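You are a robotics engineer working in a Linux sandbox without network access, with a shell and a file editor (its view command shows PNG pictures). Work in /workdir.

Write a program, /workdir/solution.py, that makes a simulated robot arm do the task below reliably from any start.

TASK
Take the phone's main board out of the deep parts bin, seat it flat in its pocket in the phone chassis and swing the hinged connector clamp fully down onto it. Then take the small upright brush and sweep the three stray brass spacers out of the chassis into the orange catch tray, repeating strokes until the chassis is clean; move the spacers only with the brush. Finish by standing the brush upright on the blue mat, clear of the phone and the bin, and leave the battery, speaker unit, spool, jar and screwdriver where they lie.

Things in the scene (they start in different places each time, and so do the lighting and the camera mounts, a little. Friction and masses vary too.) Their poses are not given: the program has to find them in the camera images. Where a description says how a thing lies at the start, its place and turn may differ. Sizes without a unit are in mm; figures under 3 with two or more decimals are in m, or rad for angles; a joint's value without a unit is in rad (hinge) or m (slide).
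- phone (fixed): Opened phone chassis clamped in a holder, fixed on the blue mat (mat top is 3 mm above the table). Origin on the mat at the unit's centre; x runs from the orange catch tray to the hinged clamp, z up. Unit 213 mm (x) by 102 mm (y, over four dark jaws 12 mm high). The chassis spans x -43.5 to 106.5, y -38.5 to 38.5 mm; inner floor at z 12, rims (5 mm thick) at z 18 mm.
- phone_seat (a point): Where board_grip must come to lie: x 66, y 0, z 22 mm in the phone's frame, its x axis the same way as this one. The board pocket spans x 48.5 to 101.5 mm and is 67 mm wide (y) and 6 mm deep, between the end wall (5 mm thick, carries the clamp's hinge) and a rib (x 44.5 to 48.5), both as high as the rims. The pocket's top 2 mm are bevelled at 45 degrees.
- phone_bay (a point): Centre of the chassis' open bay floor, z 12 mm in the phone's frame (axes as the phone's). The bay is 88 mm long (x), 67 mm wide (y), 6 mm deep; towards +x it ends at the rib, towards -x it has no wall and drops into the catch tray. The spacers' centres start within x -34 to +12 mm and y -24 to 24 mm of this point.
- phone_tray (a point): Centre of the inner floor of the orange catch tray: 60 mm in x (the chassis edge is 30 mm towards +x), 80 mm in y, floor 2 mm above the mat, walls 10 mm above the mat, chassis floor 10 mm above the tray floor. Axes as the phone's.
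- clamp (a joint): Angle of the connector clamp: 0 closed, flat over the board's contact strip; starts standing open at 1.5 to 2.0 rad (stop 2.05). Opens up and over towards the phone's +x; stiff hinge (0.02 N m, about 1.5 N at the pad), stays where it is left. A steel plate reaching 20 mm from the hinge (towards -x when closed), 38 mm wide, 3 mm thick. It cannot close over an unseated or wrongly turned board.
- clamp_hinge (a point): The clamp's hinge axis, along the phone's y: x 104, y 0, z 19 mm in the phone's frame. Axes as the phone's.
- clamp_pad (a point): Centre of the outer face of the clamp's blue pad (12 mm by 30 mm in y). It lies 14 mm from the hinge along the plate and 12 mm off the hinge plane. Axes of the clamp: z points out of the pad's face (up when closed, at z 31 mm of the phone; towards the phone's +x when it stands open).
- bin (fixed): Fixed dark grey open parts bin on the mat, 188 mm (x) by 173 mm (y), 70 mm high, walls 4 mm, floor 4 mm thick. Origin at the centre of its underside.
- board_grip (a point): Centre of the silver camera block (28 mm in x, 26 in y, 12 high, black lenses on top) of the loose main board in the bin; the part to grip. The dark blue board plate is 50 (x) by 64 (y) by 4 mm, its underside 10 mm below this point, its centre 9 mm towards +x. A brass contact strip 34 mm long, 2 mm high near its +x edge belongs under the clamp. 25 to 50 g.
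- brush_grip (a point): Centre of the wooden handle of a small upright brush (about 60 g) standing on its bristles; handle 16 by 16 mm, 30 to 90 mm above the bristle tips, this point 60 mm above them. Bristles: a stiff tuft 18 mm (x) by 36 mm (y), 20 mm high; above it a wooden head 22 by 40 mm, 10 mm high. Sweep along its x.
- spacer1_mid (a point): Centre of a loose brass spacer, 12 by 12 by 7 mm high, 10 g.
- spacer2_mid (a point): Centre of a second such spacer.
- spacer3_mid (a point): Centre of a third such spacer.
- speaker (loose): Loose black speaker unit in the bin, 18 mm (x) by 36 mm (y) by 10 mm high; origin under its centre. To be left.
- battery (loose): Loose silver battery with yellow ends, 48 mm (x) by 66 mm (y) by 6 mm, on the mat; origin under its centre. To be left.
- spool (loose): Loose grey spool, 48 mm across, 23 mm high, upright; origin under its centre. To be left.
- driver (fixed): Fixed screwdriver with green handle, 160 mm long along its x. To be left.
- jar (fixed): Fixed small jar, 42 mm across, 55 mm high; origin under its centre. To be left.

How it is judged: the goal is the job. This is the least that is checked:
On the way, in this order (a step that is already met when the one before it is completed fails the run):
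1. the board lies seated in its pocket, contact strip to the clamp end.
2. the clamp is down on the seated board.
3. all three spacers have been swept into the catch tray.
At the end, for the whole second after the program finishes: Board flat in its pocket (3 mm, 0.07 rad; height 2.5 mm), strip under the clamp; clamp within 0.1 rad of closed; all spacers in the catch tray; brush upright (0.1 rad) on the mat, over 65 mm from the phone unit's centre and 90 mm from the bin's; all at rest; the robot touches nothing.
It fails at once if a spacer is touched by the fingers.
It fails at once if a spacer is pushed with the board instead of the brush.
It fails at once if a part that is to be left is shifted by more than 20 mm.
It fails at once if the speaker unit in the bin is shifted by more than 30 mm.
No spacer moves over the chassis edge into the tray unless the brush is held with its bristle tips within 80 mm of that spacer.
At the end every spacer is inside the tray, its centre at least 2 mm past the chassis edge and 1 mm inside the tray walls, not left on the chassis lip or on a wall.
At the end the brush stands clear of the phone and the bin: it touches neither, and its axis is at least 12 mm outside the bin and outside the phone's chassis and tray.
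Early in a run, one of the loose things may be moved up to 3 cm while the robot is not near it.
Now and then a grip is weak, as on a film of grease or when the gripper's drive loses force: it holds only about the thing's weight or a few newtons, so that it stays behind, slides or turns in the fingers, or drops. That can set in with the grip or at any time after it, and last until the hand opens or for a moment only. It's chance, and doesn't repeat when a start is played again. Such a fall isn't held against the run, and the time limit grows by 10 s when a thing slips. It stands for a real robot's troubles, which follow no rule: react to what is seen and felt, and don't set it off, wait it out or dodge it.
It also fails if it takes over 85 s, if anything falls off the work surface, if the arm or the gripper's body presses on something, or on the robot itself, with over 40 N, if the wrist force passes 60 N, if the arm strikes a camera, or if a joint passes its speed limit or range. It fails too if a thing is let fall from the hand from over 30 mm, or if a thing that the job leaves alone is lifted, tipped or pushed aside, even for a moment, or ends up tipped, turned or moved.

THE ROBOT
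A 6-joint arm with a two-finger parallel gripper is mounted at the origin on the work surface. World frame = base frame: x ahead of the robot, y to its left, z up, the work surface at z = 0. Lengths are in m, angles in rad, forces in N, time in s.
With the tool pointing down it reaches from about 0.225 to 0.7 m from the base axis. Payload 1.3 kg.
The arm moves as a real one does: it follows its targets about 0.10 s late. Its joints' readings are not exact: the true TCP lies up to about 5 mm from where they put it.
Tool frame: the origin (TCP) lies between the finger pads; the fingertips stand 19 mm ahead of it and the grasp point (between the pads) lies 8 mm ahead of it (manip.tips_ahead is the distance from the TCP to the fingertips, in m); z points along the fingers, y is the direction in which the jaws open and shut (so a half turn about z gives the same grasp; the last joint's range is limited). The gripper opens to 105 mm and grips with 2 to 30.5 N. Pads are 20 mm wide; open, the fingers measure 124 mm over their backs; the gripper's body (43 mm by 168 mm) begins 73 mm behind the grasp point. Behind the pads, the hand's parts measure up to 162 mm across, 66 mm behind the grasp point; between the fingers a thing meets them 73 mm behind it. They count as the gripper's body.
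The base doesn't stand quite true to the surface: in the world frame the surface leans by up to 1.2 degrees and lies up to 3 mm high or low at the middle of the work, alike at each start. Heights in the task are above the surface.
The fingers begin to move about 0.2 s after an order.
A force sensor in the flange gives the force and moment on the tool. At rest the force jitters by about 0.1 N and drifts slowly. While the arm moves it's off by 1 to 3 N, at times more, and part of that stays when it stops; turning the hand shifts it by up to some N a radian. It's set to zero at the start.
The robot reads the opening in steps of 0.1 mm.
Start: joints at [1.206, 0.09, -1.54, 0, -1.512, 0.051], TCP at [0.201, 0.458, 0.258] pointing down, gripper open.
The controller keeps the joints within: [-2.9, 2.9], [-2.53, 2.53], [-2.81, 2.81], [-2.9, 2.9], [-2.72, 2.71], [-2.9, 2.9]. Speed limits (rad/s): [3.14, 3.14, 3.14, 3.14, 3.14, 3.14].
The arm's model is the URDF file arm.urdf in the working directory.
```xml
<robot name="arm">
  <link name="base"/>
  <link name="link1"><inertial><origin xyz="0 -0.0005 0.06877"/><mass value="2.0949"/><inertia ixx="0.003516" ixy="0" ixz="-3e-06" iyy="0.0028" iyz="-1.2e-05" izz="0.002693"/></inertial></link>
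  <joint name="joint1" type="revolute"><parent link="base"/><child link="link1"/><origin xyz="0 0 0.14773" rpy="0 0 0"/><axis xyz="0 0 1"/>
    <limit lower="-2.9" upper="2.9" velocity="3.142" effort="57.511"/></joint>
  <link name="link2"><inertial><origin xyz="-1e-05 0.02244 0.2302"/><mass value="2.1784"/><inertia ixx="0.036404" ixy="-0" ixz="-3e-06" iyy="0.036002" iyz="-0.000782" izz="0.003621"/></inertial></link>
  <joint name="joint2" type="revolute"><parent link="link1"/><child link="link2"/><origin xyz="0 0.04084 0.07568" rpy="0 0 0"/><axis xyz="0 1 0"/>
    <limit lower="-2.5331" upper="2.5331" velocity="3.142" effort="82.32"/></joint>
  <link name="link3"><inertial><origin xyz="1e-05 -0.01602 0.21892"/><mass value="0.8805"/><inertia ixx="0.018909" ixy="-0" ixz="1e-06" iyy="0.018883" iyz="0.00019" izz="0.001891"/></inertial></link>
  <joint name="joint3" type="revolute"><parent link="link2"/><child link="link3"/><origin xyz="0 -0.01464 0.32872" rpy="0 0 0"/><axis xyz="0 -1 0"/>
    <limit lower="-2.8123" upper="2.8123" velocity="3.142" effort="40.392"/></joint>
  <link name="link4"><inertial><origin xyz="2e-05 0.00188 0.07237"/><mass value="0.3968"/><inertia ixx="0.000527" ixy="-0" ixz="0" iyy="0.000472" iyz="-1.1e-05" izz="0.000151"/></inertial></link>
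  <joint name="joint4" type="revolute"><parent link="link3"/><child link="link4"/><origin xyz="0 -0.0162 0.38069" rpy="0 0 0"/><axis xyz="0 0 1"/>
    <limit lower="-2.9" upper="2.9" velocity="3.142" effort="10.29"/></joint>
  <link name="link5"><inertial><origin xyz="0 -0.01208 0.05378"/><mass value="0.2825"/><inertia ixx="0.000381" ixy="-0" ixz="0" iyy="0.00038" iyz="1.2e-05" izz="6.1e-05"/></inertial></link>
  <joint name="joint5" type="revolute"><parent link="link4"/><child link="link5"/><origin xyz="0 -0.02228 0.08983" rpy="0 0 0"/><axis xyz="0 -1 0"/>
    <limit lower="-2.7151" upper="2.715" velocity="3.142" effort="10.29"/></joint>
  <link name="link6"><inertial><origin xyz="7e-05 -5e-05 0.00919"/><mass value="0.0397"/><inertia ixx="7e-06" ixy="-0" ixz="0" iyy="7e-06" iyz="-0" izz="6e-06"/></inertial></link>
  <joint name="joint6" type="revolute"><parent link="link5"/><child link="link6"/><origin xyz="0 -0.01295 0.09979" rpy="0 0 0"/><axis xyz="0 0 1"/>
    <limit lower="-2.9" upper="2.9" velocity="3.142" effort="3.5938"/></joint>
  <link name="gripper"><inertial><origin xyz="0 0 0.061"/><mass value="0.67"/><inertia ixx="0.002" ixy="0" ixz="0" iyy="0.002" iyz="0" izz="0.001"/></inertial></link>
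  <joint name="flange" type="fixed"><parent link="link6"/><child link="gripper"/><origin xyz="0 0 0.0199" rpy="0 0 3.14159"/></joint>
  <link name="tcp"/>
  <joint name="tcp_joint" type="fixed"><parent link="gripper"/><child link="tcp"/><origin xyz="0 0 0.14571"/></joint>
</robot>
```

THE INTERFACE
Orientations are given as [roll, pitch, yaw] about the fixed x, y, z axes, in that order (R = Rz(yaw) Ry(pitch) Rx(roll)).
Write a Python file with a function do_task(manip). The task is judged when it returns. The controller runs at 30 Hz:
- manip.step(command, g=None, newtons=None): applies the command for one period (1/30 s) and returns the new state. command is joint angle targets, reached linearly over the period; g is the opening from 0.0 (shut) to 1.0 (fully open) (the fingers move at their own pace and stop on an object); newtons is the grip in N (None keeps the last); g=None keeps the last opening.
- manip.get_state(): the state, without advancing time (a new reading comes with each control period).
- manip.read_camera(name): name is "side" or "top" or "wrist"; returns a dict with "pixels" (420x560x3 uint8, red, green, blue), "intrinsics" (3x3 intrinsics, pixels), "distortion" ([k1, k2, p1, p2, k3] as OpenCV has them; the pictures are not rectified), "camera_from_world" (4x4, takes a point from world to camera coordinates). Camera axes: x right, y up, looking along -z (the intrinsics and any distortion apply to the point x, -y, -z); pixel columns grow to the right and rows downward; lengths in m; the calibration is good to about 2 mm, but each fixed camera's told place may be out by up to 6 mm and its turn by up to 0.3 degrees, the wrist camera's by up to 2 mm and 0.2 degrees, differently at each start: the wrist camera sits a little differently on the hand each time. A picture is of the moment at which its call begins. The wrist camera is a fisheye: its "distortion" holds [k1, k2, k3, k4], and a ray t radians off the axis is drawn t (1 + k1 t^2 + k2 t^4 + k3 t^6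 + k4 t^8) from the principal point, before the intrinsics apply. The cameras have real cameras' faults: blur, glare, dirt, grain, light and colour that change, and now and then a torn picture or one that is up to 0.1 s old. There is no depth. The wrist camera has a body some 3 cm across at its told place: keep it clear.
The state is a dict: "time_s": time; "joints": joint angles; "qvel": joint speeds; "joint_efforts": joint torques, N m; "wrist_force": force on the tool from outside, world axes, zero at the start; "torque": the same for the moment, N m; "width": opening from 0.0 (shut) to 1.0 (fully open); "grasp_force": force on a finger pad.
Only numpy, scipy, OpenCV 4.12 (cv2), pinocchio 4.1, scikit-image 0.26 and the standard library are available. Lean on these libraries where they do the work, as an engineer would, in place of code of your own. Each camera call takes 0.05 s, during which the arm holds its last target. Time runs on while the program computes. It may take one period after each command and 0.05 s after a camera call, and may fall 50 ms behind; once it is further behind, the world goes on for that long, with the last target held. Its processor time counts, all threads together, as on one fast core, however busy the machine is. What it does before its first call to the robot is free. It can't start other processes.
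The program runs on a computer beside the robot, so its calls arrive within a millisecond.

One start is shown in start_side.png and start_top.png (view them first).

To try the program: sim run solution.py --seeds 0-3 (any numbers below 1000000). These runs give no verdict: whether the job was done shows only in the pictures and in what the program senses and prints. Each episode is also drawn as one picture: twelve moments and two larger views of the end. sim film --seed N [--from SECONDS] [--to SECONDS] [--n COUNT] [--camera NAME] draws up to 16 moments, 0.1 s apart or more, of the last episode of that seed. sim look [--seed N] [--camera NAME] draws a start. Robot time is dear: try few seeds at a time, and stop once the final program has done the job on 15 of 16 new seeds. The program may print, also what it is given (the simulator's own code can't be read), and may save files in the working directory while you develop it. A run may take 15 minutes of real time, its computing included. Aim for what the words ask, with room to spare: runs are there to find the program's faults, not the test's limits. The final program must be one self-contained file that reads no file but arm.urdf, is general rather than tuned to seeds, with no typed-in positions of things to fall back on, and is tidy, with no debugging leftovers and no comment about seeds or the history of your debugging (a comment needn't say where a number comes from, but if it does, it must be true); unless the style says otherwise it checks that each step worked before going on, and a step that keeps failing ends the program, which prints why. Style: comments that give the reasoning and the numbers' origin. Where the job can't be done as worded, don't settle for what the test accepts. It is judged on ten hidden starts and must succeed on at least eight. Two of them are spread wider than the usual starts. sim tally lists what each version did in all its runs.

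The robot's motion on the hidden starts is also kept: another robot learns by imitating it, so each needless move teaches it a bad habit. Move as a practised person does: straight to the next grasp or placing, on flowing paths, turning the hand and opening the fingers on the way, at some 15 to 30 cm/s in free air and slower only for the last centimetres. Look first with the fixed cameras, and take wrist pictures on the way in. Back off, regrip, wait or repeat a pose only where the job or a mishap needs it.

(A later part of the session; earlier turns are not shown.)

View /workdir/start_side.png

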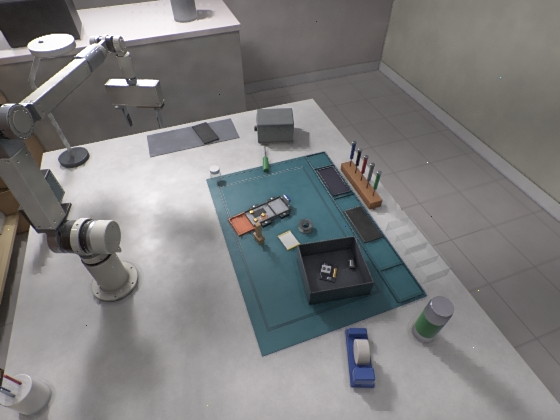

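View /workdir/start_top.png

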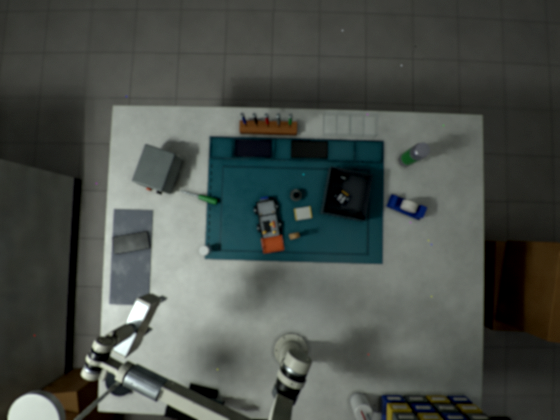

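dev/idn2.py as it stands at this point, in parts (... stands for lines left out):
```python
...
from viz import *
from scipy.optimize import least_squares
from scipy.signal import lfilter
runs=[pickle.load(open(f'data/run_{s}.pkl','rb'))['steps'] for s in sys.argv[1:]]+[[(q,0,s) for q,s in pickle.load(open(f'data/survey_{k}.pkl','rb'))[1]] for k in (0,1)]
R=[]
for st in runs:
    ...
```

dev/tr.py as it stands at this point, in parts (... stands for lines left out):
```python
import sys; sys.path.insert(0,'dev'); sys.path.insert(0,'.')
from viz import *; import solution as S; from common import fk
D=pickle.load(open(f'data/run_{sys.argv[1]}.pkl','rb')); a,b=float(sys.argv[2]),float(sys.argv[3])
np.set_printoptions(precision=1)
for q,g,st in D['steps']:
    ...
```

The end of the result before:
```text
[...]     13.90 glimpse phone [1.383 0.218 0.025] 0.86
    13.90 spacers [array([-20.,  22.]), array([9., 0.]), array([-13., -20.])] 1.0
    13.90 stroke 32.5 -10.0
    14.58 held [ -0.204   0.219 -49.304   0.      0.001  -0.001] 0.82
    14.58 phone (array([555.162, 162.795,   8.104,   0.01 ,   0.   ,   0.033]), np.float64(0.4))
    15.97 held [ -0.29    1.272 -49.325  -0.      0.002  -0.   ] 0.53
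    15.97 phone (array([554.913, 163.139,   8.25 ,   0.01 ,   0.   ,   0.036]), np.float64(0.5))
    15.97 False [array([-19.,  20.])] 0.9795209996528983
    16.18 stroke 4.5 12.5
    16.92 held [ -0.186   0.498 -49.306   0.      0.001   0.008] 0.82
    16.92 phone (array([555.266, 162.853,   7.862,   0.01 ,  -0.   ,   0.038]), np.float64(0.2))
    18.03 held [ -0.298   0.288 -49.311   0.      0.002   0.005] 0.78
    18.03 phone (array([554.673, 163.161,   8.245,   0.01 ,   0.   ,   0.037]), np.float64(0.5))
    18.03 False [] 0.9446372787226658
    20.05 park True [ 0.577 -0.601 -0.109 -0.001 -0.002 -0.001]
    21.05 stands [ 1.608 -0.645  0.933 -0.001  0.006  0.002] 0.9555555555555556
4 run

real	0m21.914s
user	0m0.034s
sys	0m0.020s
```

```bash
cd /workdir; cat > dev/pad.py <<'E'
import sys; sys.path.insert(0,'dev'); sys.path.insert(0,'.')
from viz import *; import solution as S; from o2 import grid
ims=[]
for s in range(4):
    D=pickle.load(open(f'data/run_{s}.pkl','rb')); k=0
    for i,n,T0,(T,met),hand,bl in D['fits']:
        p=S.Picture(D['pics'][i][2]); p.hand=hand; p.blockers=bl
        if n=='PAD': ims.append(show(S,S.PAD,p,T,400,45))
        if n=='ASSEMBLED' and D['pics'][i][1]['time_s']>14 and k<2:
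            k+=1; xs,ys=np.arange(120,40,-.2),np.arange(40,-40,-.2); im=p.rectify(T,xs,ys,31); im=np.clip(im*230/np.percentile(im,99),0,255).astype(np.uint8)[...,::-1].copy()
            cv2.rectangle(im,(125,120),(275,180),(0,255,0)); ims.append(im)
            T2,met=S.fit(S.PAD,p,T@S.HINGE,(0.1, 0.5, 0.1, 0.001, 0.5, 0.001)); print(s,S.apply(S.inv(T),p.eye),S.coords(S.inv(T@S.HINGE)@T2)[4],met)
tile(ims,3)
E
python3 dev/pad.py
cat > dev/err.py <<'E'
import sys; sys.path.insert(0,'dev')
from viz import *; from common import *
D=pickle.load(open(f'data/run_{sys.argv[1]}.pkl','rb')); st=D['steps']
t=np.array([s[2]['time_s'] for s in st]); P=np.array([fk(s[2]['joints'])[:3,3]*1e3 for s in st]); F=np.array([s[2]['wrist_force'] for s in st])
v=np.linalg.norm(np.diff(P,axis=0),axis=1)/np.diff(t); im=np.full((900,2000,3),255,np.uint8); X=lambda t:t*2000/st[-1][2]['time_s']
def pl(t,y,c): cv2.polylines(im,[np.c_[X(t),y].astype(np.int32)],False,c,1,cv2.LINE_AA)
for k in range(int(t[-1])+1): cv2.line(im,(int(X(k)),0),(int(X(k)),900),(235,235,235)); cv2.putText(im,str(k),(int(X(k)),895),0,.5,(0,0,0))
for y in (350,600,750): cv2.line(im,(0,y),(2000,y),(180,180,180))
for n,s,_ in D['pics']: cv2.circle(im,(int(X(s['time_s'])),355),3,(0,150,0),-1)
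pl((t[1:]+t[:-1])/2,350-v,(0,0,0)); pl(t,600-(P[:,2]-19)*1.5,(255,0,0)); pl(t,750-F[:,2]*12,(0,0,255)); pl(t,880-np.array([s[2]['width'] for s in st])*105,(0,150,0));pl(t,880-np.array([s[2]['grasp_force'] for s in st])*3,(200,0,200))
cv2.imwrite('pics/m1.png',im)
E
python3 dev/err.py 2
```

View /workdir/pics/m.png

View /workdir/pics/m1.png

```text
0 [111.637  12.915 224.057] -0.0030172007768825004 1.0
0 [ 33.723  12.287 205.49 ] 0.00012986020776439844 1.0
1 [116.244   7.128 220.106] 0.03317482692182372 1.0
1 [ 33.906   5.979 204.733] -0.04990305266216222 0.6190476190476191
2 [116.166  -8.158 223.425] 0.02632981944569046 0.8333333333333334
2 [ 33.948  -7.958 206.46 ] -0.012120069662839406 0.7142857142857143
3 [115.033  -8.368 221.385] 0.06468874119976015 0.9047619047619048
3 [ 34.081  -9.754 207.17 ] 0.03892629250018853 0.7142857142857143
```

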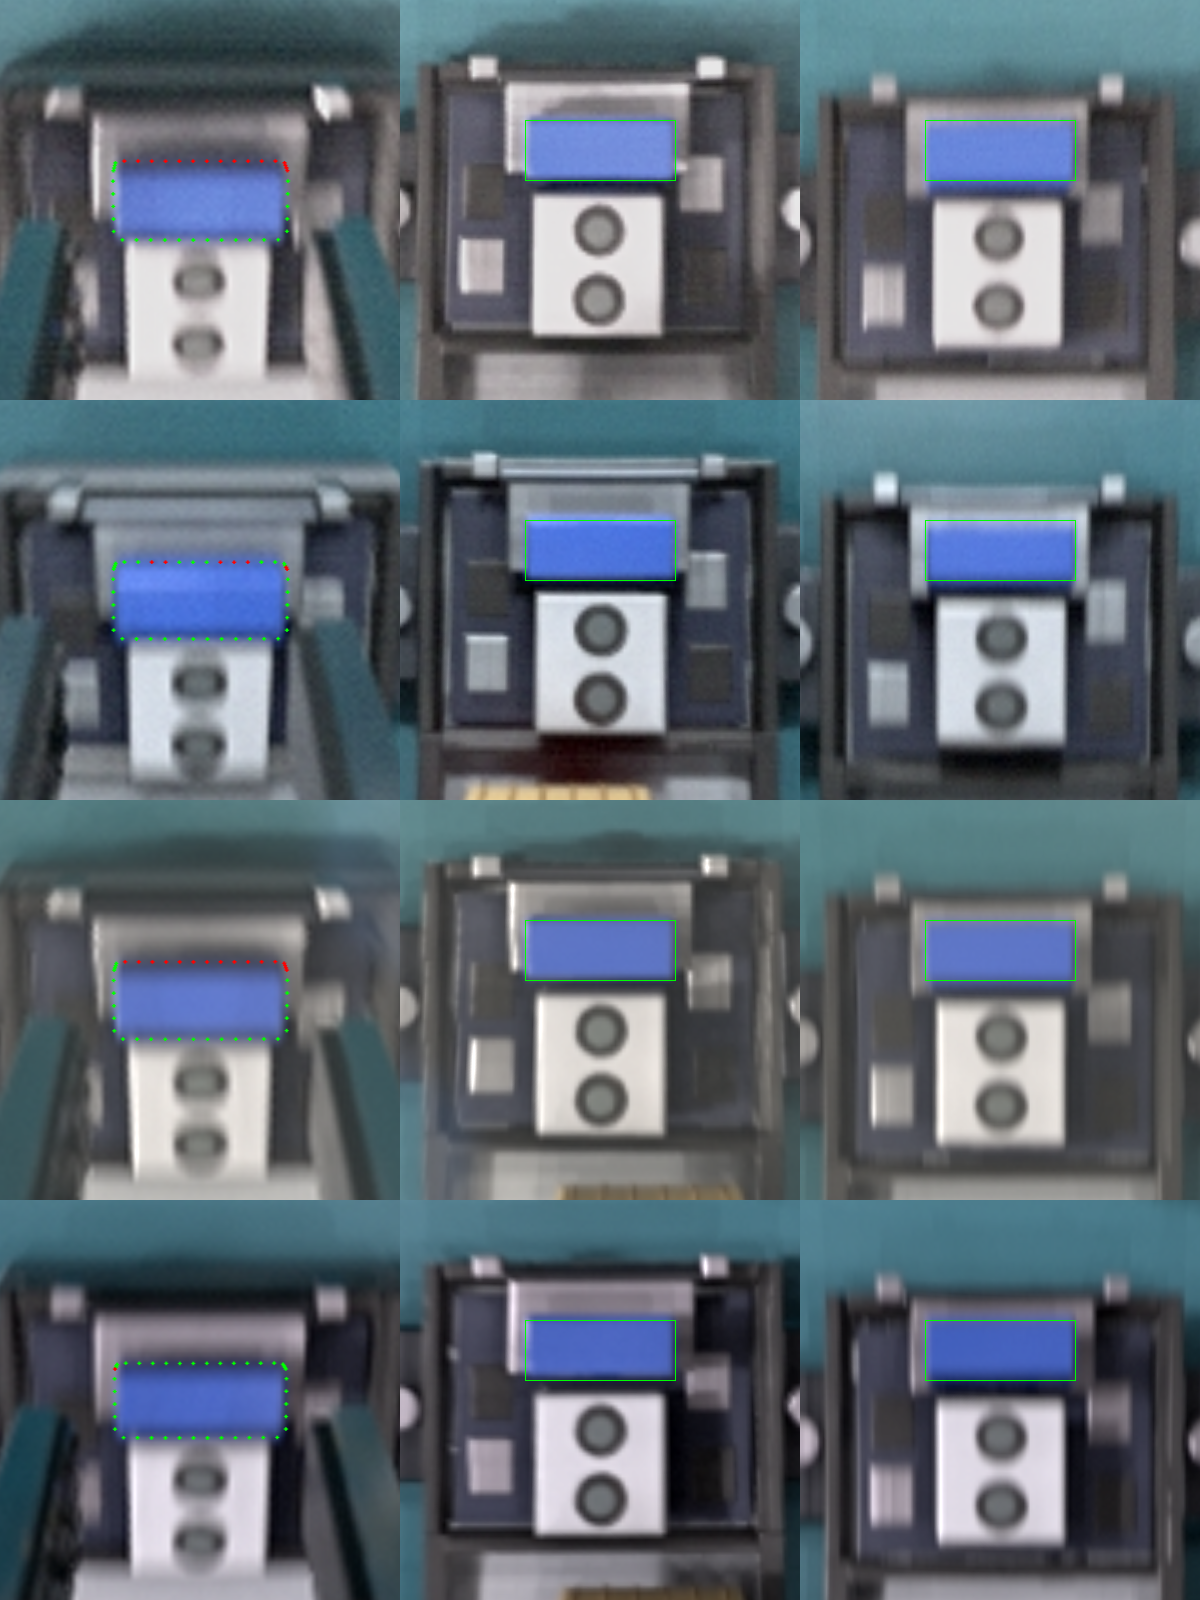

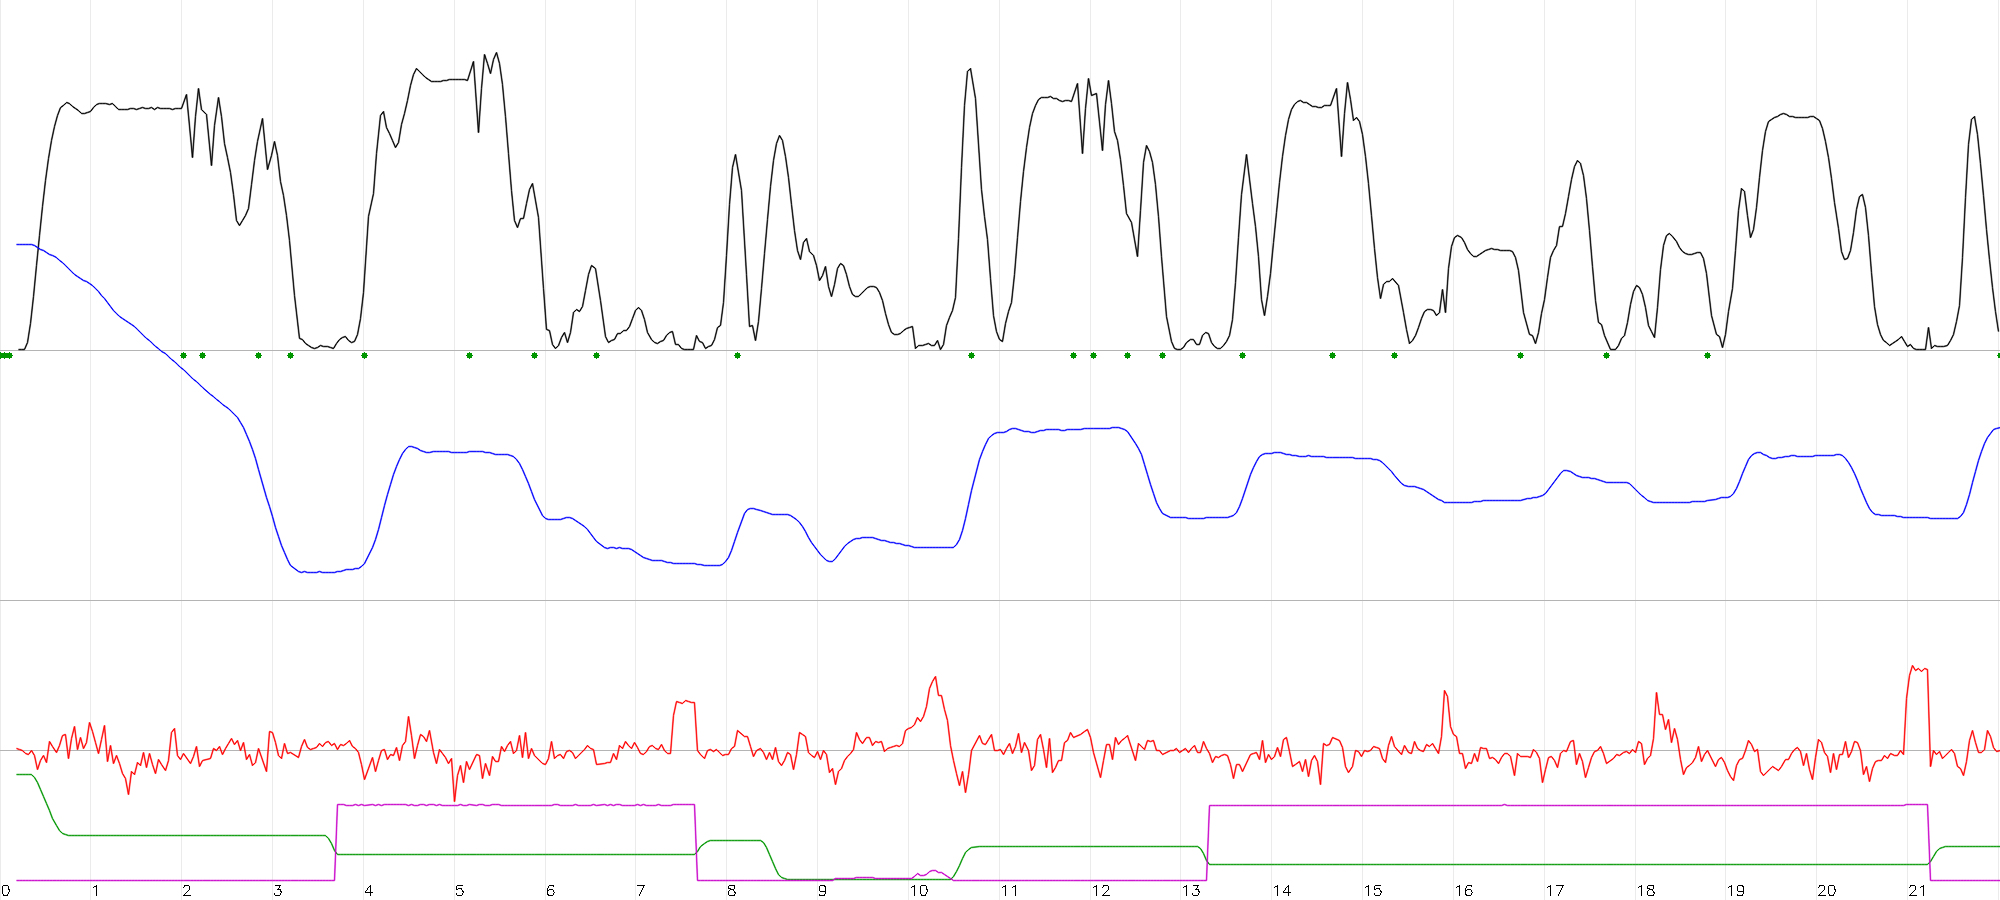

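```bash
cd /workdir; python3 dev/tr.py 3 10.0 10.7; python3 - <<'E'
s=open('solution.py').read()
def rep(a,b):
    global s
    assert s.count(a)==1,(s.count(a),a)
    s=s.replace(a,b)
def between(a,b,new):
    global s
    i=s.index(a); j=s.index(b,i) if b else len(s); s=s[:i]+new+s[j:]
between("def pad_model","PHONE, ASSEMBLED","")
rep("BOARD, BRUSH, BIN, PAD = board_model(), brush_model(), bin_model(), pad_model()","BOARD, BRUSH, BIN = board_model(), brush_model(), bin_model()")
rep("BLUE = np.array([-0.6, -0.4, 1])\n","")
between("    def grip(self","    def release",'''    def grip(self, width):
        """Close on a thing of the given width; a Mishap if it isn't there."""
        self.opening = 0.0
        widths = [self.width]
        while len(widths) < 45 and not (np.ptp(widths[-3:]) < 0.5 and self.width < widths[0] - 3 and len(widths) > 3):
            self.step()
            widths.append(self.width)
        if abs(self.width - width) > 4:
            raise Mishap(f"the fingers closed to {self.width:.0f} mm, not {width} mm")
        self.held_width = self.width

''')
between("class Job:",None,'''class Job:
    def __init__(self, manip):
        self.arm = Arm(manip)
        self.phone_model = PHONE
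        self.in_hand = None         # pose of the held part in the hand's frame
        self.spacers = None         # those in the bay, in the phone's frame; None until all three are seen
        self.stand = None           # where the brush is to stand in the end
        self.brush_parked = False
        for _ in range(4):
            layout = find_layout(*(Picture(manip.read_camera(name)) for name in ("top", "side")))
            (self.phone, self.bin, self.board, self.brush), scores = zip(*layout)
            if (np.array(scores) > (0.55, 0.25, 0.5, 0.4)).all():
                return
        raise Failure(f"phone, bin, board and brush were not all found (scores {np.round(scores, 2)})")

    def persist(self, action, mend, tries=5):
        """Do action; after a mishap, mend things and try again."""
        for attempt in range(1, tries + 1):
            try:
                if attempt > 1:
                    mend()
                return action()
            except Mishap as mishap:
                print(f"{action.__name__}, try {attempt}: {mishap}")
                self.arm.brake()
        raise Failure(f"{action.__name__} failed {tries} times")

    # --- looking

    def look(self, part=None, check=True):
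        """A wrist picture that knows what the held part hides."""
        picture = self.arm.look()
        if part:
            if check:
                self.check_hold(part, picture)
            picture.blockers.append((picture.hand @ self.in_hand, [b + [[-1.5], [1.5]] for b in part.model.solids]))
        return picture

    def check_hold(self, part, picture):
        """Measure the held part in the hand. It rides with the camera, so it is sharp even in flight."""
        T, met = fit(part.model, picture, picture.hand @ self.in_hand, part.firm)
        print('held', coords(inv(picture.hand) @ T), round(met, 2))
        if met < 0.7:
            # A weak grip lets it slide down the fingers and swing about the axis through the pads.
            pads = picture.hand @ pose(z=part.pivot)
            starts = [pads @ pose(pitch=swing) @ pose(z=-slide) @ inv(pads) @ picture.hand @ self.in_hand
                      for swing in turns(0.45, 0.15) for slide in part.slides]
            fits = [fit(part.model, picture, start, (4, 1, 6, 0.01, 0.15, 0.02), (8, 5, 3, 2)) for start in starts]
            slipped, slipped_met = max(fits, key=lambda result: result[1])
            print('  wide', coords(inv(picture.hand) @ slipped), round(slipped_met, 2))
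            if slipped_met > met + 0.2:
                T, met = slipped, slipped_met
        if met > GOOD_FIT:
            self.in_hand = inv(picture.hand) @ T

    def glimpse_phone(self, picture):
        """Place the phone roughly in a picture taken in flight, and note the spacers if all of them show.
        Blur or an old picture shifts both alike, so the spacers' places in the phone hold good."""
        T, score = search(self.phone_model, [picture], self.phone, 30, turns(0.08, 0.04), 2)
        if score < GOOD_MATCH:
            return None
        spacers, _ = find_spacers(picture, T)
        print('glimpse phone', coords(inv(self.phone) @ T)[[0, 1, 5]], round(score, 2), spacers)
        if len(spacers) >= (3 if self.spacers is None else len(self.spacers)):
            self.spacers = spacers
        return T

    def measure_phone(self, part=None, check=True):
        """Take pictures until one gives the phone's exact pose; returns that picture."""
        for _ in range(6):
            picture = self.look(part, check)
            T = measure(self.phone_model, picture, self.phone)
            print('phone', None if T is None else (coords(T), round(height(T), 1)))
            if T is not None:
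                self.phone = T
                return picture
        raise Mishap("the wrist camera does not find the phone")

    def find_fallen(self, part, rests):
        """Look down from above where the part left the hand. rests are the ways it may lie on the mat."""
        arm = self.arm
        arm.release(part.opening + 25)
        self.rise(ABOVE_ALL + 25)
        x, y, _, _, _, yaw = coords(inv(MAT) @ pose(*arm.goal))
        here = on_mat(x, y, yaw)
        # Stepping back shows what lies under the hand; if that fails, the same from either side.
        for view in (pose(-45, 0), pose(-45, 70), pose(-45, -70)):
            arm.go(at_height(here @ view, ABOVE_ALL + 25))
            arm.run()
            for _ in range(2):
                picture = self.look()
                fits = []
                for rest in rests:
                    rough, _ = search(part.model, [picture], here, 130, np.arange(-16, 16) * np.pi / 16, 3, rest)
                    rough, _ = search(part.model, [picture], rough @ inv(rest), 8, turns(0.2, 0.07), 1.5, rest)
                    fits.append(fit(part.model, picture, rough, TUMBLED, (8, 6, 4, 3, 2, 2)))
                T, met = max(fits, key=lambda result: result[1])
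                print('fallen', coords(T), met)
                if met > GOOD_FIT + 0.1:
                    return T
        raise Failure(f"the {part.name} fell and is not to be seen lying in a way that can be gripped")

    # --- moving and gripping

    def clear_height(self, start, end, radius, past_brush):
        """Height above the mat at which a thing of this radius passes over everything between two poses."""
        line = np.linspace(start[:3, 3], end[:3, 3], 40)
        if past_brush and flat_distance(self.brush, 11, 20, line).min() < radius + 40:   # it may be moved by 30 mm
            return 90 + 14
        if flat_distance(self.bin, 94, 86.5, line).min() < radius + 10:
            return 70 + 14
        return 31 + 12                              # the closed clamp is the tallest of the rest

    def rise(self, above_mat):
        """Go straight up, and return in time for the next move to round the corner."""
        if height(pose(*self.arm.goal)) < above_mat - 1:
            self.arm.go(at_height(pose(*self.arm.goal), above_mat))
            self.arm.run(min(CORNER, self.arm.time_left / 2))

    def pick(self, part, T, cruise):
        """Fly to a part at the height cruise, home in on it with the wrist camera, and grip it.
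        Returns its pose before the grip."""
        arm = self.arm
        arm.opening = part.opening
        self.rise(cruise)
        arm.go(at_height(T @ part.grip, cruise))
        arm.run(0.75)
        # It may have been moved, and a picture in flight may be old: go down once two sightings agree.
        sighted = None
        for attempt in range(8):
            reach, turn = (50, 0.75) if attempt < 3 else (80, 1.65)
            seen, score = search(part.model, [arm.look()], T, reach, turns(turn, 0.15), 2)
            print('glimpse', part.name, coords(seen)[[0, 1, 5]], round(score, 2))
            if score > GOOD_MATCH:
                T = self.facing_phone(seen) if part is THE_BRUSH else seen
                arm.go(at_height(T @ part.grip, cruise))
                if sighted is not None and apart(T, sighted, [(0, -12, 0), (0, 12, 0)]) < 6.5:
                    break
                sighted = T
            arm.wait(0.13)
        else:
            raise Mishap(f"the wrist camera does not find the {part.name}")
        arm.run(0.33)
        return self.descend_and_grip(part, T, part.grip)

    def descend_and_grip(self, part, T, grip):
        """Go down on a part, correcting by two pictures on the way, and grip it."""
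        arm = self.arm
        tilted = tilt(T) > 0.05
        arm.go(T @ grip, speed=200)
        measured = False
        for left in (0.45, 0.15, 0, 0, 0):
            arm.run(left)
            seen = measure(part.model, arm.look(), T, TUMBLED if tilted else RESTING, 0 if tilted else 25)
            print('measure', part.name, None if seen is None else (coords(seen), round(height(seen), 1)))
            if seen is not None:
                # One picture gives a small part's bearing much better than its distance, and blur makes
                # it look nearer. So the height only moves a little, and only for the last, slow picture.
                trust = 1 if tilted else 0.4 * (left < 0.2)
                sight = seen[:3, 3] - (arm.hand @ inv(arm.hand_in_camera))[:3, 3]
                T = pose(*sight * (1 - trust) * (height(T) - height(seen)) / sight[2]) @ seen
                arm.go(T @ grip)
                measured = True
            if measured and left < 0.2:
                break
        else:
            raise Mishap(f"the wrist camera loses sight of the {part.name}")
        arm.run(0.3)                                # the fingers take 0.3 s from the order to the part
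        arm.grip(part.width)
        self.in_hand = inv(arm.hand) @ T
        print('gripped', coords(self.in_hand), round(height(arm.hand), 1), arm.width, arm.state["grasp_force"])
        return T

    def facing_phone(self, brush):
        """The brush looks the same after a half turn: take the pose that needs less turning to the phone."""
        return brush @ pose(yaw=np.pi) if brush[:3, 0] @ self.phone[:3, 0] < 0 else brush

    def carry(self, T, speed=FREE_SPEED):
        """Start moving the held part to the pose T."""
        self.arm.go(T @ inv(self.in_hand), speed=speed)

    @property
    def carried(self):
        """Where the moves under way will leave the held part."""
        return pose(*self.arm.goal) @ self.in_hand

    # --- the board

    def seat_board(self):
        arm = self.arm
        if not arm.held_width:
            self.board = self.pick(THE_BOARD, self.board, ABOVE_ALL + 7)

        def over_seat(up, back=2):
            # The open clamp can lean to within 1 mm of the board's way down, so that stays 2 mm back.
            return self.phone @ pose(-back, 0, up) @ SEAT

        cruise = self.clear_height(self.carried, self.phone @ SEAT, 47, True) + 10
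        self.carry(at_height(self.carried, max(cruise, 60)))
        arm.run(CORNER + 0.08)
        self.look(THE_BOARD)
        self.carry(at_height(over_seat(0), height(self.carried)))
        arm.run(0.65)
        seen = self.glimpse_phone(self.look(THE_BOARD))
        if seen is not None and apart(seen, self.phone, SEAT[:3, 3]) < 18:      # more would be an old picture
            self.phone = seen
            self.carry(at_height(over_seat(0), height(self.carried)))
        arm.run(0.33)
        self.carry(over_seat(36), 200)              # underside 9 mm above the open clamp's tip
        arm.run(0.15)
        for _ in range(3):
            self.measure_phone(THE_BOARD)
            error = apart(self.carried, over_seat(height(self.carried) - height(over_seat(0))), BOARD_CORNERS)
            if error < 4:
                break
            self.carry(over_seat(36))
            arm.run()
        self.carry(over_seat(height(self.carried) - height(over_seat(0))))
        self.carry(over_seat(13), 55)
        arm.run(0.08)
        self.measure_phone(THE_BOARD)
        self.carry(over_seat(13, 0))
        self.carry(over_seat(4, 0), 25)
        if not arm.feel(4, 0.15):
            self.carry(over_seat(-7, 0), TOUCH_SPEED)
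            arm.feel(2.5)
        landed = inv(self.phone @ SEAT) @ arm.hand @ self.in_hand
        print('touch', coords(landed))
        if landed[2, 3] > 3.5:                      # the rims are 6 mm above the pocket's floor
            raise Mishap("the board caught on the pocket's rim")
        arm.release(THE_BOARD.opening - 4)
        arm.go(self.phone @ pose(72, 0, 54), speed=NEAR_SPEED)
        arm.run(0.22)
        for _ in range(3):
            picture = self.measure_phone()
            picture.blockers.append((self.phone, [OPEN_CLAMP]))
            T, met = fit(BOARD, picture, self.phone @ SEAT, (5, 5, 3, 0.05, 0.05, 0.1))
            offset = np.abs(apply(inv(self.phone @ SEAT) @ T, BOARD_CORNERS) - BOARD_CORNERS).max(0)
            print('seated', coords(inv(self.phone @ SEAT) @ T), offset, met)
            # The pocket leaves 1.5 mm each way; a board on a rim is over 3.5 mm aside and 4 mm up.
            if met > GOOD_FIT and (offset < (2.8, 2.8, 3.2)).all():
                self.phone_model = ASSEMBLED
                return
            arm.run()
        raise Mishap("the board does not lie flat in its pocket")

    def recover_board(self):
        if self.arm.held_width:
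            return
        T = self.find_fallen(THE_BOARD, [pose(z=14)])
        self.board = T if tilt(T) > 0.09 else squared(T)

    # --- the clamp

    def close_clamp(self):
        arm = self.arm

        def on_pad(angle, radius, gap=0.0):
            """The shut fingers (20 mm across) with their edge on the pad's face, radius from the hinge."""
            x, _, z = apply(HINGE @ pose(pitch=angle), (-radius, 0, 12))
            return self.phone @ pose(x + 10 + gap, 0, z)

        arm.opening = 0.0
        start = on_pad(2.0, 14, 9)
        arm.go(at_height(start, height(self.phone) + 54))
        arm.run(0.3)
        arm.go(start, speed=NEAR_SPEED)
        arm.run(0.15)
        swing = np.linspace(0, 1, 25)[1:]
        arm.go(*(on_pad(2.0 - 1.6 * s, 14 + s, 9 * max(1 - 5 * s, 0)) for s in swing), speed=55)
        arm.run(0.15)
        # The pad comes down at 45 degrees. Pressed straight down it would lock by friction, so the
        # fingers come in flatter than that, until they meet five times the hinge's 1.5 N.
        arm.go(self.phone @ pose(79 + 10, 0, 25), speed=1.7 * TOUCH_SPEED)
        pressed = arm.feel(7.5)
        pad_height = (inv(self.phone) @ arm.hand)[2, 3]
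        print('clamp', pressed, coords(inv(self.phone) @ arm.hand), round(height(arm.hand), 1))
        if not pressed or pad_height > 31 + 3:
            raise Mishap(f"the clamp is not shut (fingertips at {pad_height:.1f} mm, its shut pad at 31 mm)")

    def leave_clamp(self):
        self.rise(56)

    # --- the brush

    def sweep(self):
        if self.spacers == [] and self.brush_parked:
            return
        self.brush_parked = False
        brush = self.facing_phone(self.brush)
        if height(brush) < 5:                       # on the mat, whose height the phone has shown
            brush = at_height(brush, height(self.phone))
        self.brush = self.pick(THE_BRUSH, brush, ABOVE_ALL + max(height(brush), 0))
        if self.stand is None:
            self.stand = self.clear_stand(self.brush)
        if self.spacers != []:
            self.strokes()
        self.park()

    def strokes(self):
        arm = self.arm
        gripped = self.in_hand

        def tips_at(x, y, z):
            return self.phone @ pose(x, y, z)

        def next_stroke():
            return plan_stroke(self.spacers or [(12, 20)])      # with none in sight: down one side, then look

        def require_firm():
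            if apart(self.in_hand, gripped, (0, 0, 0)) > 6:
                raise Mishap("the brush slips in the fingers")

        cruise = self.clear_height(self.brush, self.phone, 23, False)
        self.carry(at_height(self.brush, cruise))
        arm.run(0.35)
        self.glimpse_phone(self.look(THE_BRUSH))
        require_firm()
        self.carry(at_height(tips_at(*next_stroke(), 0), cruise))
        if arm.time_left > 0.85:
            arm.run(0.6)
            self.glimpse_phone(self.look(THE_BRUSH))
        for _ in range(7):
            x, lane = next_stroke()
            print('stroke', x, lane)
            self.carry(at_height(tips_at(x, lane, 0), height(self.carried)))
            arm.run(0.25)
            self.carry(tips_at(x, lane, 25), NEAR_SPEED)
            arm.run(0.08)
            self.measure_phone(THE_BRUSH)
            require_firm()
            self.carry(tips_at(x, lane, 25))
            self.carry(tips_at(x, lane, SWEEP_HEIGHT), 45)
            if arm.feel(4, 0.08) and height(self.carried) > height(self.phone) + 16.5:
                raise Mishap("the brush came down on a rim or a spacer")
            # The tuft's front ends 18 mm past the chassis edge, so nothing is left leaning on the lip.
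            self.carry(tips_at(-53, lane, SWEEP_HEIGHT), 100)
            arm.run(0.03)
            # Wood doesn't stand out against the orange tray, so the hold isn't checked here.
            self.spacers = self.spacers_left()
            print('left', self.spacers)
            if not self.spacers:
                return
            self.carry(tips_at(-53, lane, 27))
            arm.run(0.18)
        raise Failure("the spacers are still in the chassis after seven strokes")

    def spacers_left(self):
        for _ in range(4):
            spacers, in_view = find_spacers(self.measure_phone(THE_BRUSH, check=False), self.phone)
            if in_view > 0.85:
                return spacers
        raise Mishap("the bay is hidden from the wrist camera")

    def clear_stand(self, T):
        """The brush goes back where it stood, which is known to be free, edged away if that is tight."""
        for frame, half_x, half_y in ((self.bin, 94, 86.5), (self.phone, 106.5, 51)):
            local = apply(inv(frame), T[:3, 3])[:2]
            away = local - np.clip(local, (-half_x, -half_y), (half_x, half_y))
            gap = np.linalg.norm(away)
            if 0 < gap < 32:                        # the head reaches 23 mm from the axis
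                T = pose(*frame[:3, :2] @ away / gap * min(32 - gap, 12)) @ T
        return squared(T)

    def park(self):
        arm = self.arm
        cruise = self.clear_height(self.carried, self.stand, 23, False)
        if flat_distance(self.stand, 0, 0, self.carried[:3, 3]) > 15:
            self.carry(at_height(self.carried, cruise))
            arm.run(0.28)
            self.carry(at_height(self.stand, cruise))
            arm.run(0.4)
        self.look(THE_BRUSH)
        self.carry(at_height(self.stand, height(self.carried)))
        self.carry(self.stand @ pose(z=4), NEAR_SPEED)
        if not arm.feel(5, 0.15):
            self.carry(self.stand @ pose(z=-8), TOUCH_SPEED)
            arm.feel(2)
        print('park', coords(inv(self.stand) @ arm.hand @ self.in_hand))
        arm.release(THE_BRUSH.opening)
        arm.go(at_height(pose(*arm.goal), ABOVE_ALL), speed=200)
        arm.run()
        for _ in range(3):
            T, met = fit(BRUSH, self.look(), self.stand, (10, 10, 2, 0.05, 0.05, 0.2), (10, 6, 4, 3, 2))
            print('stands', coords(inv(self.stand) @ T), met)
            if met > GOOD_FIT and tilt(T) < 0.08:
                self.brush, self.brush_parked = squared(T), True
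                return
        raise Mishap("the brush does not stand upright")

    def recover_brush(self):
        if self.arm.held_width:
            return self.park()
        T = self.find_fallen(THE_BRUSH, [np.eye(4), pose(-45, 0, 11, pitch=np.pi / 2 + 0.04), pose(-45, 0, 20, 0, 1.7) @ pose(yaw=np.pi / 2)])
        if tilt(T) > 0.3:
            raise Failure("brush lies")
        self.brush = squared(T)


def do_task(manip):
    try:
        job = Job(manip)
        job.persist(job.seat_board, job.recover_board)
        job.persist(job.close_clamp, job.leave_clamp, tries=3)
        job.persist(job.sweep, job.recover_brush)
    except Failure as reason:
        print("Stopped:", reason)
''')
between('Part = collections','ABOVE_ALL','''Part = collections.namedtuple("Part", "name model grip width opening firm pivot slides")
THE_BOARD = Part("board", BOARD, pose(z=-1.5), 26, 44, (2, 2, 1.5, 0.01, 0.03, 0.03), 4, (0, 4))
THE_BRUSH = Part("brush", BRUSH, pose(z=49), 16, 34, (0.3, 2, 0.2, 0.005, 0.003, 0.03), 11, (-8, 4, 16, 28))
BOARD_CORNERS = plane(np.eye(4), (-16, 34), (-32, 32), -10).reshape(-1, 3)
SEAT, HINGE = pose(66, 0, 22), pose(104, 0, 19)
SWEEP_HEIGHT = 14       # bristle tips 2 mm above the bay's floor, well below the spacers' tops
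''')
rep('''def apart(A''','''def tilt(T):
    return np.arccos(np.clip(T[:3, 2] @ MAT[:3, 2], -1, 1))


def squared(T):
    """T, set square on the mat at its own height."""
    x, y, z, _, _, yaw = coords(inv(MAT) @ T)
    return on_mat(x, y, yaw, z)


def apart(A''')
rep("    if met < GOOD_FIT + 0.1:\n        rough","    if met < GOOD_FIT + 0.1 and reach:\n        rough")
open('solution.py','w').write(s)
E
sed -i "s/'PAD',//" dev/rec.py; time dev/run.sh dev/rec.py 4-11 run > /tmp/o.txt; grep -E "^seed|peaks|try|Stopped|touch|seated|clamp|stroke|left|park|stands|wide|None|Error|line|fallen" /tmp/o.txt
```

```text
10.00 [667.3 166.5  44.2] [673.7 166.5  45.5] [ 2.4 -2.3  0.4] 0 0.5 1.0
10.03 [665.4 166.4  44. ] [671.9 166.5  45.8] [ 1.7 -1.2  0.4] 0 0.5 1.0
10.07 [663.5 166.2  43.6] [669.9 166.4  45.9] [ 2.  -1.3  0.9] 0 0.5 1.1
10.10 [661.7 166.1  43.1] [667.9 166.3  45.8] [ 2.3 -1.7  1.8] 0 0.5 1.2
10.13 [660.1 165.9  42.4] [665.9 166.3  45.6] [ 0.7 -2.2  2.8] 0 0.5 1.2
10.17 [659.  165.8  41.8] [663.9 166.2  45.1] [ 0.9 -1.8  2.4] 0 0.5 1.3
10.20 [658.3 165.7  41.3] [662.  166.2  44.5] [-0.1 -2.2  2.9] 0 0.5 1.3
10.23 [657.9 165.6  40.8] [660.3 166.1  43.7] [-0.1 -3.4  2.9] 0 0.5 1.4
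10.27 [657.6 165.5  40.4] [659.  166.   42.9] [-0.2 -3.   3.4] 0 0.5 1.6
10.30 [657.3 165.4  40.1] [658.  166.   42.3] [-1.9 -2.5  4.4] 0 0.5 1.8
10.33 [657.1 165.4  39.7] [657.4 166.   41.7] [-2.3 -2.4  4.3] 0 0.5 2.0
10.37 [656.8 165.3  39.4] [657.  166.   41.3] [-3.1 -1.9  3.8] 0 0.5 2.0
10.40 [656.3 165.2  38.9] [656.7 165.9  40.8] [-2.5 -1.5  3.8] 0 0.5 2.1
10.43 [655.8 165.2  38.5] [656.4 165.9  40.2] [-3.8 -1.6  4.2] 0 0.5 2.2
10.47 [655.2 165.1  38.2] [655.9 165.8  39.8] [-4.1 -1.6  4.9] 0 0.5 2.4
10.50 [654.8 165.1  37.8] [655.3 165.8  39.3] [-4.1 -1.8  5.9] 0 0.5 2.4
10.53 [655.6 165.5  38.8] [654.8 165.8  38.7] [-3.  -1.3  4.7] 34 0.5 2.3
10.57 [656.  165.5  39.6] [654.2 165.8  38.2] [-2.9 -1.1  2.8] 34 0.5 1.9
10.60 [656.4 165.6  41.1] [654.3 165.8  38.2] [-0.6 -2.   0.7] 34 0.5 0.6
10.63 [656.5 165.6  43.2] [654.3 165.8  38.2] [ 0.4 -2.1 -0.1] 34 0.5 0.5
10.67 [656.6 165.6  46.5] [654.3 165.7  38.4] [ 0.7 -3.  -1.4] 34 0.5 0.0
10.70 [656.8 165.6  51.1] [653.9 165.7  39.1] [ 0.8 -2.7 -1.3] 34 0.5 0.0
seed 4: ran (22.42 s)
  peaks (forces smoothed over 0.04 s; joint_speed as a share of its limit): {'wrist_N': 11.59, 'joint_speed': 0.33}
    7.22 touch [ 0.385  0.161  0.686 -0.    -0.001  0.   ]
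    7.82 seated [ 0.488  0.231 -0.167  0.004 -0.019 -0.017] [1.227 0.546 0.622] 0.9393939393939394
    9.87 clamp True [98.355 -0.821 32.731 -0.001 -0.01  -0.   ] 30.9
    13.45 stroke 31.5 12.5
    15.52 left [array([-13., -15.])]
    15.70 stroke 10.5 -12.5
    17.55 left []
    19.92 park [ 0.606 -0.235 -1.311 -0.001 -0.001  0.   ]
    20.92 stands [ 1.291 -0.523 -0.523 -0.001  0.009  0.005] 0.9444444444444444
seed 5: ran (25.1 s)
  peaks (forces smoothed over 0.04 s; joint_speed as a share of its limit): {'wrist_N': 14.01, 'joint_speed': 0.42}
    8.77 touch [ 0.309  0.167  0.771  0.    -0.001  0.   ]
    9.37 seated [0.782 0.285 0.604 0.002 0.002 0.   ] [0.777 0.32  0.701] 0.9292929292929293
    10.95 clamp True [103.237   0.611  36.634  -0.      0.002   0.001] 34.0
    10.95 close_clamp, try 1: the clamp is not shut (fingertips at 36.6 mm, its shut pad at 31 mm)
    13.08 clamp True [97.118  0.218 32.273  0.003 -0.011 -0.001] 29.7
    16.77 stroke 32.5 -12.0
    18.83 left [array([-22.,  20.])]
    19.02 stroke 1.5 12.5
    20.77 left []
    22.60 park [ 0.433  0.202 -0.599  0.    -0.001  0.   ]
    23.60 stands [ 0.804  0.068  0.077 -0.004  0.005  0.01 ] 0.9555555555555556
seed 6: ran (21.25 s, 0.17 s of it while the program computed)
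  peaks (forces smoothed over 0.04 s; joint_speed as a share of its limit): {'wrist_N': 11.09, 'joint_speed': 0.36}
    7.25 touch [ 0.228  0.215  0.013 -0.    -0.001  0.   ]
    7.88 seated [ 0.899  0.403  0.2    0.011 -0.011 -0.015] [1.484 0.754 0.915] 0.9292929292929293
    10.17 clamp True [93.839 -0.22  29.926 -0.001 -0.01   0.   ] 30.4
    12.92 stroke 30.5 -12.5
    14.92 left [array([-28.,  22.])]
    15.10 stroke -4.5 12.5
    15.70   wide [  2.037   0.    -52.746  -0.005  -0.078   0.006] 0.94
    16.92 left []
    18.78 park [ 0.4    0.573 -0.979  0.001 -0.001  0.   ]
    19.75 stands [ 1.53   0.953  0.251 -0.001 -0.012 -0.007] 0.9795918367346939
seed 7: ran (25.18 s)
  peaks (forces smoothed over 0.04 s; joint_speed as a share of its limit): {'wrist_N': 13.94, 'joint_speed': 0.34}
    8.58 touch [ 0.343  0.122  0.974  0.    -0.001  0.   ]
    9.22 seated [ 0.837  0.262  0.657 -0.001 -0.022 -0.   ] [1.065 0.25  1.459] 0.9696969696969697
    11.43 clamp True [95.713 -0.316 31.289  0.003 -0.01  -0.001] 29.5
    15.95 stroke 30.5 -7.0
    17.98 left [array([-16.,  19.])]
    18.17 stroke 7.5 12.5
    19.98 left []
    22.68 park [ 0.356  0.497 -0.237  0.001 -0.    -0.   ]
    23.68 stands [ 0.995  0.713  0.383 -0.002  0.002 -0.005] 0.9444444444444444
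seed 8: ran (22.75 s)
  peaks (forces smoothed over 0.04 s; joint_speed as a share of its limit): {'wrist_N': 11.64, 'joint_speed': 0.5}
    7.32 touch [ 0.608  0.036  0.602 -0.    -0.002  0.   ]
    7.92 seated [ 0.935 -0.13   0.067 -0.    -0.022 -0.006] [1.361 0.354 0.82 ] 0.9042553191489362
    10.13 clamp True [94.989  0.449 30.531 -0.002 -0.009  0.001] 30.5
    14.15 stroke 29.5 -11.0
    16.15 left [array([-20.,  19.])]
    16.33 stroke 3.5 12.5
    18.08 left []
    20.25 park [ 0.316  0.868 -0.102  0.001 -0.001  0.001]
    21.25 stands [ 1.006  0.905 -0.018 -0.004 -0.003 -0.011] 0.9444444444444444
seed 9: ran (20.22 s)
  peaks (forces smoothed over 0.04 s; joint_speed as a share of its limit): {'wrist_N': 10.93, 'joint_speed': 0.29}
    8.12 touch [ 0.4    0.116  0.606  0.    -0.001  0.   ]
    8.72 seated [ 0.949  0.217  0.263 -0.005 -0.011  0.004] [1.17  0.29  0.786] 0.9292929292929293
    10.90 clamp True [95.817 -0.556 30.566  0.001 -0.009 -0.001] 29.9
    13.78 stroke 32.5 3.0
    15.82 left []
    17.72 park [ 0.98   0.227 -0.854  0.    -0.002  0.   ]
    18.72 stands [ 1.96   0.178 -0.553 -0.001  0.002  0.012] 0.9444444444444444
seed 10: ran (23.25 s)
  peaks (forces smoothed over 0.04 s; joint_speed as a share of its limit): {'wrist_N': 11.78, 'joint_speed': 0.32}
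    7.47 touch [ 0.342  0.024  0.85  -0.    -0.001  0.   ]
    8.07 seated [ 0.432  0.012  0.008  0.005 -0.012 -0.012] [0.931 0.352 0.552] 0.9591836734693877
    10.22 clamp True [96.535 -0.28  31.855 -0.003 -0.01   0.001] 31.2
    14.32 stroke 30.5 -12.5
    16.32 left [array([-19.,  15.])]
    16.50 stroke 4.5 12.5
    18.28 left []
    20.75 park [ 0.737 -0.237 -0.248 -0.001 -0.001  0.   ]
    21.75 stands [ 0.997 -0.459 -0.288 -0.001  0.01  -0.003] 0.9555555555555556
seed 11: ran (22.38 s)
  peaks (forces smoothed over 0.04 s; joint_speed as a share of its limit): {'wrist_N': 12.44, 'joint_speed': 0.44}
    7.32 touch [ 0.272  0.138  0.805  0.    -0.001 -0.   ]
    7.92 seated [ 0.61   0.029  0.076  0.001 -0.021 -0.013] [1.24  0.411 0.817] 0.8811881188118812
    10.10 clamp True [95.925 -0.252 31.517 -0.002 -0.01   0.001] 31.3
    13.68 stroke 32.5 -12.5
    15.72 left [array([-22.,  21.])]
    15.90 stroke 1.5 12.5
    17.65 left []
    19.88 park [ 0.054  0.741 -0.448  0.001 -0.001  0.001]
    20.88 stands [ 0.533  0.845 -0.365 -0.006  0.002  0.002] 0.9222222222222223

real	0m45.311s
user	0m0.048s
sys	0m0.008s
```

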